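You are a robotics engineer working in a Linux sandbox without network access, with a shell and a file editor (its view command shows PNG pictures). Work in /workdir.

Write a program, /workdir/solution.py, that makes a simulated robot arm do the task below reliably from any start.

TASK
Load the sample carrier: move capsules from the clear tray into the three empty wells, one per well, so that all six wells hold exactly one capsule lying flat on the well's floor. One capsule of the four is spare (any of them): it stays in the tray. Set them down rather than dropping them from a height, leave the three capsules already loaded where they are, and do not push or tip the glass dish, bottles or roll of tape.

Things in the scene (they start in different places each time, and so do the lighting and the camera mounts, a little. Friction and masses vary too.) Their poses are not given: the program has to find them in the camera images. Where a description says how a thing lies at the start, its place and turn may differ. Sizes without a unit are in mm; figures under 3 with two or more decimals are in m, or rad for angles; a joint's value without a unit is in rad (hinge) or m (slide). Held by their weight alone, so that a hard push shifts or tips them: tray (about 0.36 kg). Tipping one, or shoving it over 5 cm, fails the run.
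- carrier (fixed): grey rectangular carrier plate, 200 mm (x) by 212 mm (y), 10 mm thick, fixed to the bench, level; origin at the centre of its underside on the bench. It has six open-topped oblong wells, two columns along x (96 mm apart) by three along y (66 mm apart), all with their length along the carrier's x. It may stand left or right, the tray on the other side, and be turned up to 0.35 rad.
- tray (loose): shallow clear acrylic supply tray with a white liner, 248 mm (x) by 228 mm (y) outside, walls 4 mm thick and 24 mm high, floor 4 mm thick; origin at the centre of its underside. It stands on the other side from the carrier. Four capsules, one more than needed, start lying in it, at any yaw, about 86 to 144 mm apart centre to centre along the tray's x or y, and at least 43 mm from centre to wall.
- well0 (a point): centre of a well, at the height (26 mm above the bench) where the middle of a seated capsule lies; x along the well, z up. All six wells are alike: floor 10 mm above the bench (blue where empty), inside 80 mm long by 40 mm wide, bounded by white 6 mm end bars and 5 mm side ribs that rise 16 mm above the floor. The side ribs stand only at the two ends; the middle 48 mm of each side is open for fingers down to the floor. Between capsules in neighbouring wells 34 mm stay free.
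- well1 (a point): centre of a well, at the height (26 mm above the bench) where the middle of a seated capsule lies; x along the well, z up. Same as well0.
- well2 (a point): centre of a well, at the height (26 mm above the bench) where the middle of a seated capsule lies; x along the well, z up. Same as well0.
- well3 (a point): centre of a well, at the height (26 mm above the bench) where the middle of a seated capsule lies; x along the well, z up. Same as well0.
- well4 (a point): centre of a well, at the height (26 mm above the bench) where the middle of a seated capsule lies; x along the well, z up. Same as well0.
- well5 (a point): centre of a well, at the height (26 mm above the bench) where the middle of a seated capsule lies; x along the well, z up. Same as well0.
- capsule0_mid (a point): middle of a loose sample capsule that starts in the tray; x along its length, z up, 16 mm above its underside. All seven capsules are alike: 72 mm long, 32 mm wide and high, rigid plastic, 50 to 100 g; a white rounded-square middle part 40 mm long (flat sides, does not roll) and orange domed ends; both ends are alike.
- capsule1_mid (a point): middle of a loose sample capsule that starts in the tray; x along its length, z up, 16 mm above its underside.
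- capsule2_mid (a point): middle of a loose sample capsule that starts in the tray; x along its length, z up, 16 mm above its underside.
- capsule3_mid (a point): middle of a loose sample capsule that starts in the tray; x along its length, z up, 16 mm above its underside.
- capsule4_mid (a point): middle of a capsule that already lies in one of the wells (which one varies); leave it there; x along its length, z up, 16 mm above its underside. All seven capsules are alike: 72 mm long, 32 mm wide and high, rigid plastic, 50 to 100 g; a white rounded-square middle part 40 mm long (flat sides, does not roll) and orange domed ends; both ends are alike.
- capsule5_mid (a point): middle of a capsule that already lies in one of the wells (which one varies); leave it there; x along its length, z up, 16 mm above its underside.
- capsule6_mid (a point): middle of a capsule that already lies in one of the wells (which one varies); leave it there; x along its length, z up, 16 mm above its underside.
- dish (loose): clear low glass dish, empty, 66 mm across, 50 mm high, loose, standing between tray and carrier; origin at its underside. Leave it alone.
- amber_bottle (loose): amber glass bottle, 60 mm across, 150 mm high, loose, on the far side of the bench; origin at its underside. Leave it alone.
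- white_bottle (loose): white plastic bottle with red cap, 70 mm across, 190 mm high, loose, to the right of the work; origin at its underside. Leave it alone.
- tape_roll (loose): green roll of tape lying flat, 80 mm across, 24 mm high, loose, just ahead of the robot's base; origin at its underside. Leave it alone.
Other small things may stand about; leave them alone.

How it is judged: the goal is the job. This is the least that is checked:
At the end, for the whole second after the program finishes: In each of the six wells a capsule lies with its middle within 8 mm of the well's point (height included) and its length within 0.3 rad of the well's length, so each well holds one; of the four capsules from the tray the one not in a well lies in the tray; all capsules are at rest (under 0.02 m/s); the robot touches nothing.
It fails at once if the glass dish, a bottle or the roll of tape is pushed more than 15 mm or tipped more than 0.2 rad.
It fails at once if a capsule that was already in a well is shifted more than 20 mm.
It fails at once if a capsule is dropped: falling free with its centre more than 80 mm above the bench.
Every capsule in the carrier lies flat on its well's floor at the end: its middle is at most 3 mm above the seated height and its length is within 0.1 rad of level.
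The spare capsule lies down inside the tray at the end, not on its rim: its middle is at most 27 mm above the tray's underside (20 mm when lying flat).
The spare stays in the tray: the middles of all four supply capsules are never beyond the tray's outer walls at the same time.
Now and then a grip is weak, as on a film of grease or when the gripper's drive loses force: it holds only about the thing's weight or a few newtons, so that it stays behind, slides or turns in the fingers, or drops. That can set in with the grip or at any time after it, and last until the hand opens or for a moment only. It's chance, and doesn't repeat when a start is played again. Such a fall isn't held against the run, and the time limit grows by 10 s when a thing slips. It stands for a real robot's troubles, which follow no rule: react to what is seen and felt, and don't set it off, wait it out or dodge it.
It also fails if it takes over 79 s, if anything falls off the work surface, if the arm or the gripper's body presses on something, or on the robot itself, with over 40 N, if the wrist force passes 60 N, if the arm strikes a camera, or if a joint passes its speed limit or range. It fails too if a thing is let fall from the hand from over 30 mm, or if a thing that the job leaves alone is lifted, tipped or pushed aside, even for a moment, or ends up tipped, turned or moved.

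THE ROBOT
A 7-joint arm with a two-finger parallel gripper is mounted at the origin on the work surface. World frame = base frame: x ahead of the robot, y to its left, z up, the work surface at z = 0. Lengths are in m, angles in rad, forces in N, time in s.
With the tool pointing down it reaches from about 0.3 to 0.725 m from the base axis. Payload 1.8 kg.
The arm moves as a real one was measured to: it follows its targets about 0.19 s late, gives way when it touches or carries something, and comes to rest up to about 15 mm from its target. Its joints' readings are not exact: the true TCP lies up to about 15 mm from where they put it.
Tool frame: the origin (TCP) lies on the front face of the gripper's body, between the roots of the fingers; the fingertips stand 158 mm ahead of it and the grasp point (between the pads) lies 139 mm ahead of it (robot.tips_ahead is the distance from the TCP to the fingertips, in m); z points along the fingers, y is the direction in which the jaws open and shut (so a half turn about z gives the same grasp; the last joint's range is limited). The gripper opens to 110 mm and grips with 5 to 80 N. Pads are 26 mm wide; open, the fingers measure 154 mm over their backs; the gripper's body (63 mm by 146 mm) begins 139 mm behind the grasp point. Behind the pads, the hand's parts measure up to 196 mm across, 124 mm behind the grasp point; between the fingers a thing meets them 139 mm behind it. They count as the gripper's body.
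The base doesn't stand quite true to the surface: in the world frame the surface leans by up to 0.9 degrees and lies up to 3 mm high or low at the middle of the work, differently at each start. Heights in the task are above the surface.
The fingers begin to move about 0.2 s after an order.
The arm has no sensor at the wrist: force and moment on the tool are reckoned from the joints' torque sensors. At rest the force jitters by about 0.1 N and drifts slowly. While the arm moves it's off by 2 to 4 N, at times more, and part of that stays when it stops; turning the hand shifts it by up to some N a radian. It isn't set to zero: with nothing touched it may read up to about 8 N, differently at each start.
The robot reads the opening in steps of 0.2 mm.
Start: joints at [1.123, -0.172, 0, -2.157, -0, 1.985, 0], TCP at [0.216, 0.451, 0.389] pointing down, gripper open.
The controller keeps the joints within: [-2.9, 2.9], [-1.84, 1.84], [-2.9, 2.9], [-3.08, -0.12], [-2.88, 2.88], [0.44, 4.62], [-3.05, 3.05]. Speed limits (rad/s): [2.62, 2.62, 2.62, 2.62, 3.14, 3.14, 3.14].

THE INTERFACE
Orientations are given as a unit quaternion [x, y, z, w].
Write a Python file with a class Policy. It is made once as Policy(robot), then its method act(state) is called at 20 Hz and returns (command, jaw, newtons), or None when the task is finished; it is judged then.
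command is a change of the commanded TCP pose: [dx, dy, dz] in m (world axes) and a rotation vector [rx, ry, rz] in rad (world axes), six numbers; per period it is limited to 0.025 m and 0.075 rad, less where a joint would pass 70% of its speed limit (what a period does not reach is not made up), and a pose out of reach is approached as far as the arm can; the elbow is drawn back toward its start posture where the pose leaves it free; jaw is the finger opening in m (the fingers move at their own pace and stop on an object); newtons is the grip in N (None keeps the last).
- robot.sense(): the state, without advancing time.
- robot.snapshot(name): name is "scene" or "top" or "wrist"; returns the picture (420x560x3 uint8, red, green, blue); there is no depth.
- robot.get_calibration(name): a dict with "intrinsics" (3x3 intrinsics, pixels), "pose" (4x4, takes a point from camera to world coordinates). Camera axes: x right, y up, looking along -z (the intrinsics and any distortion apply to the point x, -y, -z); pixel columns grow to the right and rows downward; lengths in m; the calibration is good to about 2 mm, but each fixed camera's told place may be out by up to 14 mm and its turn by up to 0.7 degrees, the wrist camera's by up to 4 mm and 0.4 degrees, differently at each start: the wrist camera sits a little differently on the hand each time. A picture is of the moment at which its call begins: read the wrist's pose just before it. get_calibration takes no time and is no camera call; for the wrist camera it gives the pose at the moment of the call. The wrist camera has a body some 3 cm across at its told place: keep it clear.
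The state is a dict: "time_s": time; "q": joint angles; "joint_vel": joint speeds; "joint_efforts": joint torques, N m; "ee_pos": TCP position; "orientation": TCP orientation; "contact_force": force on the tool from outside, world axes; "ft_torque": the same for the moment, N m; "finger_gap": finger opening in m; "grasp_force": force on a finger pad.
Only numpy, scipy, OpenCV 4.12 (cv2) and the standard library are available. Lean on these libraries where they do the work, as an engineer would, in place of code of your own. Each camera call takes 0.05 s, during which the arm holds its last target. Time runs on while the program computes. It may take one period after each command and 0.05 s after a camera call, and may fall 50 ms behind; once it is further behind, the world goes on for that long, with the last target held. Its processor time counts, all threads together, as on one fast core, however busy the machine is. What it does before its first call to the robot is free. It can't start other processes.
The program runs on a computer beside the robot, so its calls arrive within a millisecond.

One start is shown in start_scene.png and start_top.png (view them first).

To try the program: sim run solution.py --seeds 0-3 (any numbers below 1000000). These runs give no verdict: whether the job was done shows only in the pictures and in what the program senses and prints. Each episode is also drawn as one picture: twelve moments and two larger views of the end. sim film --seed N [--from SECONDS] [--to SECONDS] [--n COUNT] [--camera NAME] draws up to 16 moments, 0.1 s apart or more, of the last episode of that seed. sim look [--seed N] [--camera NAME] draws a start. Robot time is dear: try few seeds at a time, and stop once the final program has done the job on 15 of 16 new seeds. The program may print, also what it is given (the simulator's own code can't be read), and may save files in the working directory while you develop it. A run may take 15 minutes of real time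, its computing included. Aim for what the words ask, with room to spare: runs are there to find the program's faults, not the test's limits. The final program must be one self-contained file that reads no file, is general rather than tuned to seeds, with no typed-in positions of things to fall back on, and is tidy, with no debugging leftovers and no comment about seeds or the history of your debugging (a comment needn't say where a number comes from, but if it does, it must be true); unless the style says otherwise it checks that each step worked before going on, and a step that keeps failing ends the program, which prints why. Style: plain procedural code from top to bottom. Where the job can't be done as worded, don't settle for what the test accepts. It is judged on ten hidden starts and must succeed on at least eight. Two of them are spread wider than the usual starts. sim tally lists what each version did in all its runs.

View /workdir/start_scene.png

View /workdir/start_top.png

```bash
cd /workdir; ls -la; sim --help; sim run --help; sim look --help; sim film --help; nproc; python3 -c "import cv2,scipy,numpy;print(cv2.__version__,scipy.__version__,numpy.__version__)"
```

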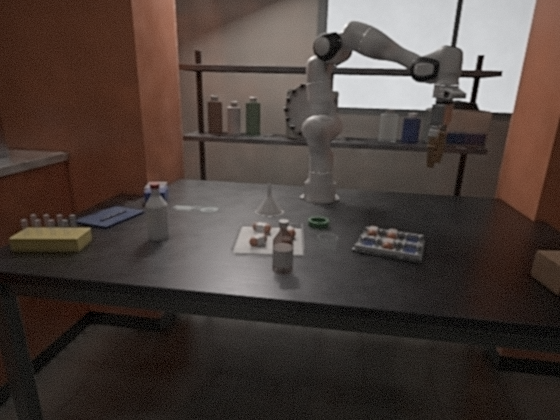

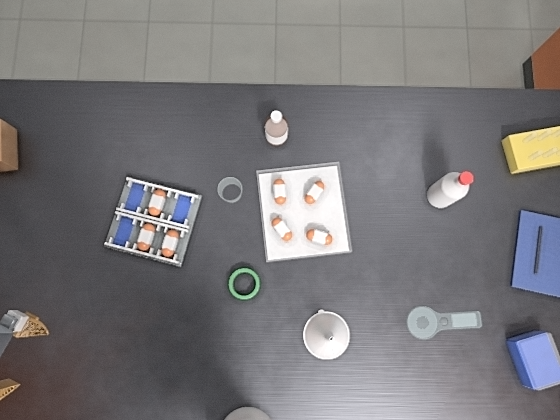

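```text
total 652
drwxr-xr-x  3 agent agent   4096 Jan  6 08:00 .
drwxr-xr-x 23 root  root    4096 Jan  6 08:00 ..
drwxr-xr-x  2 agent agent   4096 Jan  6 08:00 pics
-rw-r--r--  1 agent agent 354357 Jan  1  1970 start_scene.png
-rw-r--r--  1 agent agent 298283 Jan  1  1970 start_top.png
usage: sim [-h] {run,look,film,tally} ...

positional arguments:
  {run,look,film,tally}

options:
  -h, --help            show this help message and exit
usage: sim run [-h] [--seeds SEEDS] [--film] program

positional arguments:
  program

options:
  -h, --help     show this help message and exit
  --seeds SEEDS
  --film
usage: sim look [-h] [--seed SEED] [--camera CAMERA]

options:
  -h, --help       show this help message and exit
  --seed SEED
  --camera CAMERA
usage: sim film [-h] [--seed SEED] [--from START] [--to STOP] [--n N]
                [--camera CAMERA]

options:
  -h, --help       show this help message and exit
  --seed SEED
  --from START
  --to STOP
  --n N
  --camera CAMERA
4
4.12.0 1.16.1 2.3.5
```

```bash
cd /workdir; for s in 1 2 3 4 5 6; do sim look --seed $s --camera top; done; sim look --seed 1 --camera wrist; ls pics; sim tally
```

```text
picture: /workdir/pics/look_1.png
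picture: /workdir/pics/look_2.png
picture: /workdir/pics/look_3.png
picture: /workdir/pics/look_4.png
picture: /workdir/pics/look_5.png
picture: /workdir/pics/look_6.png
picture: /workdir/pics/look_7.png
look_1.png
look_2.png
look_3.png
look_4.png
look_5.png
look_6.png
look_7.png
no runs yet
```

```bash
cd /workdir; python3 -c "
import cv2,numpy as np
a=[cv2.imread(f'pics/look_{i}.png') for i in range(1,8)]
print([x.shape for x in a])
cv2.imwrite('m.png',np.vstack([np.hstack(a[:3]),np.hstack(a[3:6])]))"
```

View /workdir/m.png

View /workdir/pics/look_7.png

```text
[(420, 560, 3), (420, 560, 3), (420, 560, 3), (420, 560, 3), (420, 560, 3), (420, 560, 3), (420, 560, 3)]
```

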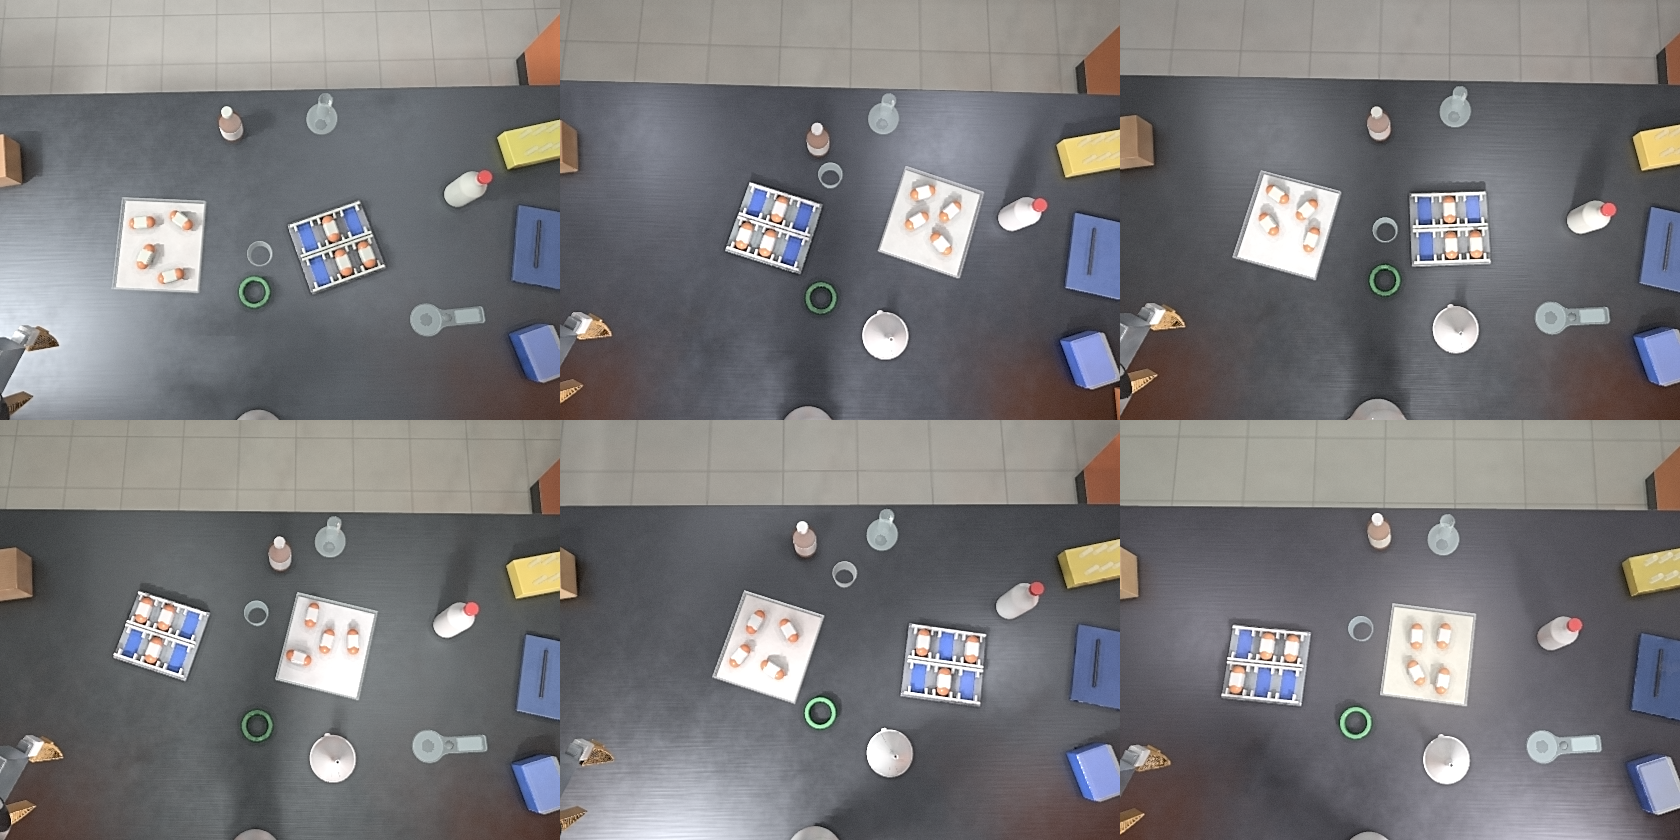

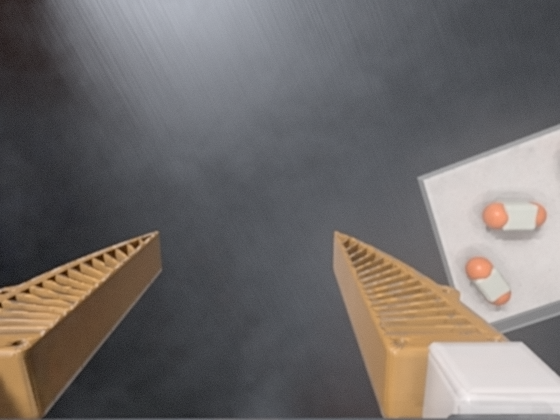

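```bash
cd /workdir; mkdir -p d; cat > probe.py <<'E'
import numpy as np, cv2, pickle
from scipy.spatial.transform import Rotation as R
np.set_printoptions(precision=4,suppress=True,linewidth=150)
class Policy:
    def __init__(s,robot):
        s.r=robot; s.g=s.run(); s.log=[]; s.shots=[]
    def act(s,st):
        s.st=st; s.log.append((dict(st),getattr(s,'p',None)))
        return next(s.g,None)
    def snap(s,n):
        st=s.r.sense(); c=s.r.get_calibration(n); im=s.r.snapshot(n)
        s.shots.append((n,st,c,im)); cv2.imwrite(f'd/p{len(s.shots)}.png',im[...,::-1])
    def move(s,p,yaw,T,jaw,wait=1.0):
        p0=s.p.copy(); R0=s.R
        R1=R.from_euler('z',yaw)*R.from_euler('x',np.pi)
        rv=(R1*R0.inv()).as_rotvec(); n=int(T*20); u0=0
        for i in range(1,n+1):
            t=i/n; u=t**3*(10-15*t+6*t*t)
            d=np.r_[(np.array(p)-p0)*(u-u0),rv*(u-u0)]; u0=u; s.p=s.p+d[:3]
            yield d,jaw,20
        s.R=R1
        for i in range(int(wait*20)):
            if i%4==0: print('  ',s.st['time_s'],(s.st['ee_pos']-s.p)*1000,(R.from_quat(s.st['orientation'])*s.R.inv()).as_rotvec(),s.st['contact_force'],s.st['finger_gap'])
            yield np.zeros(6),jaw,20
        print(s.st['q'])
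    def run(s):
        st=s.st; print(st, [a for a in dir(s.r) if a[0]!='_'])
        s.p=np.array(st['ee_pos']); s.R=R.from_quat(st['orientation']); print(s.R.as_matrix())
        T=np.eye(4);T[:3,:3]=s.R.as_matrix();T[:3,3]=s.p
        for n in ['top','scene','wrist']:
            c=s.r.get_calibration(n); print(n,c); s.snap(n)
        print(np.linalg.inv(T)@c['pose'])
        y0=np.arctan2(T[1,0],T[0,0]); print(y0)
        yield from s.move([.47,.25,.33],0.3,2,.11); s.snap('wrist')
        yield from s.move([.47,.25,.25],0.3,1,.06); s.snap('wrist')
        yield from s.move([.47,.25,.25],-1.0,1.5,.032); s.snap('wrist')
        yield from s.move([.47,-.17,.33],0.3,2,.0); s.snap('wrist')
        yield from s.move([.47,-.17,.25],0.3,1,.05); s.snap('wrist');s.snap('top');s.snap('scene')
        yield from s.move([.47,-.17,.25],1.5,1.5,.05); s.snap('wrist')
        pickle.dump((s.log,s.shots),open('d/probe.pk','wb'))
E
sim run probe.py --seeds 1
```

```text
seed 1: ran (16.85 s)
  peaks (forces smoothed over 0.04 s; joint_speed as a share of its limit): {'wrist_N': 1.38, 'joint_speed': 0.61}
  printed:
    {'time_s': 0.0, 'q': array([ 1.123 , -0.1728, -0.0017, -2.156 ,  0.    ,  1.9855, -0.    ]), 'joint_vel': array([-0.0009,  0.0006,  0.0009,  0.0009,  0.0005,  0.0005,  0.0001]), 'joint_efforts': array([  0.9087, -26.966 ,   0.8685,  26.3003,   0.7971,   3.2259,  -0.2063]), 'ee_pos': array([0.2174, 0.4506, 0.3899]), 'orientation': array([ 0.8469,  0.5317,  0.0009, -0.0007]), 'contact_force': array([ 0.042 , -3.722 , -1.2407]), 'ft_torque': array([-0.1762,  0.0622, -0.2051]), 'grasp_force': 0.0, 'finger_gap': 0.11041000000000001} ['PlanningError', 'get_calibration', 'sense', 'snapshot', 'tips_ahead']
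    [[ 0.4345  0.9007  0.0008]
     [ 0.9007 -0.4345  0.0022]
     [ 0.0023 -0.0003 -1.    ]]
    top {'intrinsics': array([[458.9881,   0.    , 282.7373],
           [  0.    , 458.9881, 212.7095],
           [  0.    ,   0.    ,   1.    ]]), 'pose': array([[-0.0197,  0.9836, -0.1792,  0.3427],
           [-0.9998, -0.021 , -0.0053, -0.0635],
           [-0.009 ,  0.1791,  0.9838,  1.2443],
           [ 0.    ,  0.    ,  0.    ,  1.    ]])}
    scene {'intrinsics': array([[386.7368,   0.    , 285.0537],
           [  0.    , 386.7368, 220.4002],
           [  0.    ,   0.    ,   1.    ]]), 'pose': array([[-0.1111, -0.3377,  0.9347,  1.7692],
           [ 0.9937, -0.0496,  0.1002,  0.0691],
           [ 0.0125,  0.9399,  0.3411,  0.4698],
           [ 0.    ,  0.    ,  0.    ,  1.    ]])}
    wrist {'intrinsics': array([[366.864 ,   0.    , 283.2713],
           [  0.    , 366.864 , 209.163 ],
           [  0.    ,   0.    ,   1.    ]]), 'pose': array([[ 0.9004,  0.4223,  0.1043,  0.2714],
           [-0.435 ,  0.8744,  0.215 ,  0.5129],
           [-0.0004, -0.2389,  0.971 ,  0.4536],
           [ 0.    ,  0.    ,  0.    ,  1.    ]])}
    [[-0.0005  0.9705  0.2412  0.0798]
     [ 1.      0.0005  0.0002  0.0216]
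     [ 0.0001  0.2412 -0.9705 -0.0635]
     [ 0.      0.      0.      1.    ]]
    1.1212969537374144
       2.15 [-6.6808 -4.2004  1.6358] [-0.0044  0.0054  0.0273] [-3.7761 -3.9562 -1.3954] 0.110048
       2.35 [-3.6661 -5.0545  0.9041] [-0.0066  0.0048  0.0179] [-4.0091 -3.798  -1.6443] 0.110048
       2.55 [-4.0782 -3.7605  1.1798] [-0.0069  0.004   0.0174] [-4.2345 -3.6717 -1.6614] 0.110048
       2.75 [-4.112  -3.6779  1.2618] [-0.0074  0.0036  0.0171] [-4.0128 -3.6913 -1.8776] 0.110048
       2.95 [-3.9748 -3.9332  1.326 ] [-0.0078  0.0032  0.0166] [-4.2786 -3.4777 -1.9381] 0.110048
    [ 0.6722 -0.0417 -0.1831 -2.1599 -0.0158  2.1125  0.1809]
       4.2 [ 0.4438 -1.9859  5.7589] [-0.0198  0.0022  0.0131] [-3.6181 -3.6643 -2.076 ] 0.059911000000000006
       4.4 [ 0.8269 -1.9532  0.799 ] [-0.021   0.0042  0.0126] [-4.1965 -3.2739 -0.9025] 0.059911000000000006
       4.6 [ 1.0573 -1.9433  0.856 ] [-0.02    0.0036  0.0123] [-4.0652 -3.424  -1.5871] 0.059911000000000006
       4.8 [ 1.0462 -1.8841  0.8309] [-0.0194  0.0038  0.0123] [-4.0178 -3.1806 -1.4001] 0.059911000000000006
       5.0 [ 1.015  -1.8327  0.8011] [-0.019   0.0041  0.0124] [-4.2331 -3.6851 -1.3954] 0.059911000000000006
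    [ 0.5852  0.0823 -0.098  -2.2314 -0.0086  2.3008  0.1809]
       6.75 [ 1.324  -2.4134  0.7413] [-0.0176  0.0055  0.0881] [-7.0103  0.7318 -0.5262] 0.032037
       6.95 [ 1.325  -2.4183  0.7386] [-0.0177  0.0051  0.0523] [-6.6925  1.3148 -0.5337] 0.032037
       7.15 [ 1.3228 -2.415   0.7373] [-0.0177  0.0051  0.0458] [-6.5491  1.0092 -0.3292] 0.032037
       7.35 [ 1.2783 -2.3294  0.7364] [-0.0177  0.0051  0.0445] [-6.7431  0.7719 -0.4203] 0.032037
       7.55 [ 1.2146 -2.2145  0.7188] [-0.0174  0.0053  0.0443] [-6.7509  0.891  -0.4119] 0.032037
    [ 0.5654  0.0823 -0.0792 -2.2314 -0.0085  2.3009  1.448 ]
       9.8 [-2.0147  3.8726  0.8456] [ 0.001  -0.0291 -0.01  ] [-4.7388 -3.9832  0.1379] 0.0005430000000000001
       10.0 [-1.0757  0.8759  0.1206] [-0.0051 -0.0253  0.0106] [-4.5899 -3.5979 -1.1809] 0.0005430000000000001
       10.2 [-0.3023  2.4191 -0.8294] [-0.0099 -0.0215  0.0168] [-3.8829 -3.9611 -0.5884] 0.0005430000000000001
       10.4 [-0.425   2.0377 -0.7267] [-0.0137 -0.0203  0.0184] [-3.833  -3.8115 -0.635 ] 0.0005430000000000001
       10.6 [-0.7056  1.2496 -0.4175] [-0.0172 -0.0197  0.0191] [-3.4283 -3.5847 -0.6644] 0.0005430000000000001
    [-0.0151 -0.1435 -0.3191 -2.2808 -0.0697  2.1678 -0.6129]
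       11.85 [-0.4265  0.8233  6.2036] [-0.0139  0.0151  0.0212] [-3.623  -5.1544 -1.6357] 0.049956
       12.05 [-0.1027  0.5212  0.7858] [-0.0134  0.0182  0.021 ] [-3.3241 -5.0773 -0.9725] 0.049956
       12.25 [0.0143 0.2795 0.8789] [-0.0135  0.0172  0.0207] [-3.0099 -4.9515 -1.0345] 0.049956
       12.45 [0.0254 0.261  0.8982] [-0.0135  0.0171  0.0207] [-3.1117 -5.1482 -0.8651] 0.049956
       12.65 [0.039  0.2888 0.9061] [-0.0135  0.017   0.0207] [-3.1656 -4.9027 -0.7893] 0.049956
    [-0.1756 -0.0072 -0.1669 -2.3452 -0.0271  2.3266 -0.6445]
       14.5 [0.0494 0.0734 0.9754] [-0.0124  0.0158 -0.0204] [ 0.6449 -1.215  -1.6991] 0.049956
       14.7 [0.1087 0.241  0.9766] [-0.0122  0.016   0.0127] [ 1.4598 -0.9834 -1.3489] 0.049956
       14.9 [0.1654 0.3985 0.9784] [-0.0122  0.016   0.0188] [ 1.232  -0.8123 -1.4203] 0.049956
       15.1 [0.1687 0.4027 0.9813] [-0.0122  0.0161  0.0198] [ 1.2398 -1.2746 -1.3231] 0.049956
       15.3 [0.1599 0.3801 0.9829] [-0.0123  0.0161  0.02  ] [ 0.9867 -1.0302 -1.4288] 0.049956
    [-0.2613 -0.0072 -0.0812 -2.3452 -0.0243  2.327  -1.8459]
seed 1 drawn, picture: /workdir/pics/film_1_1.png
1 run
```

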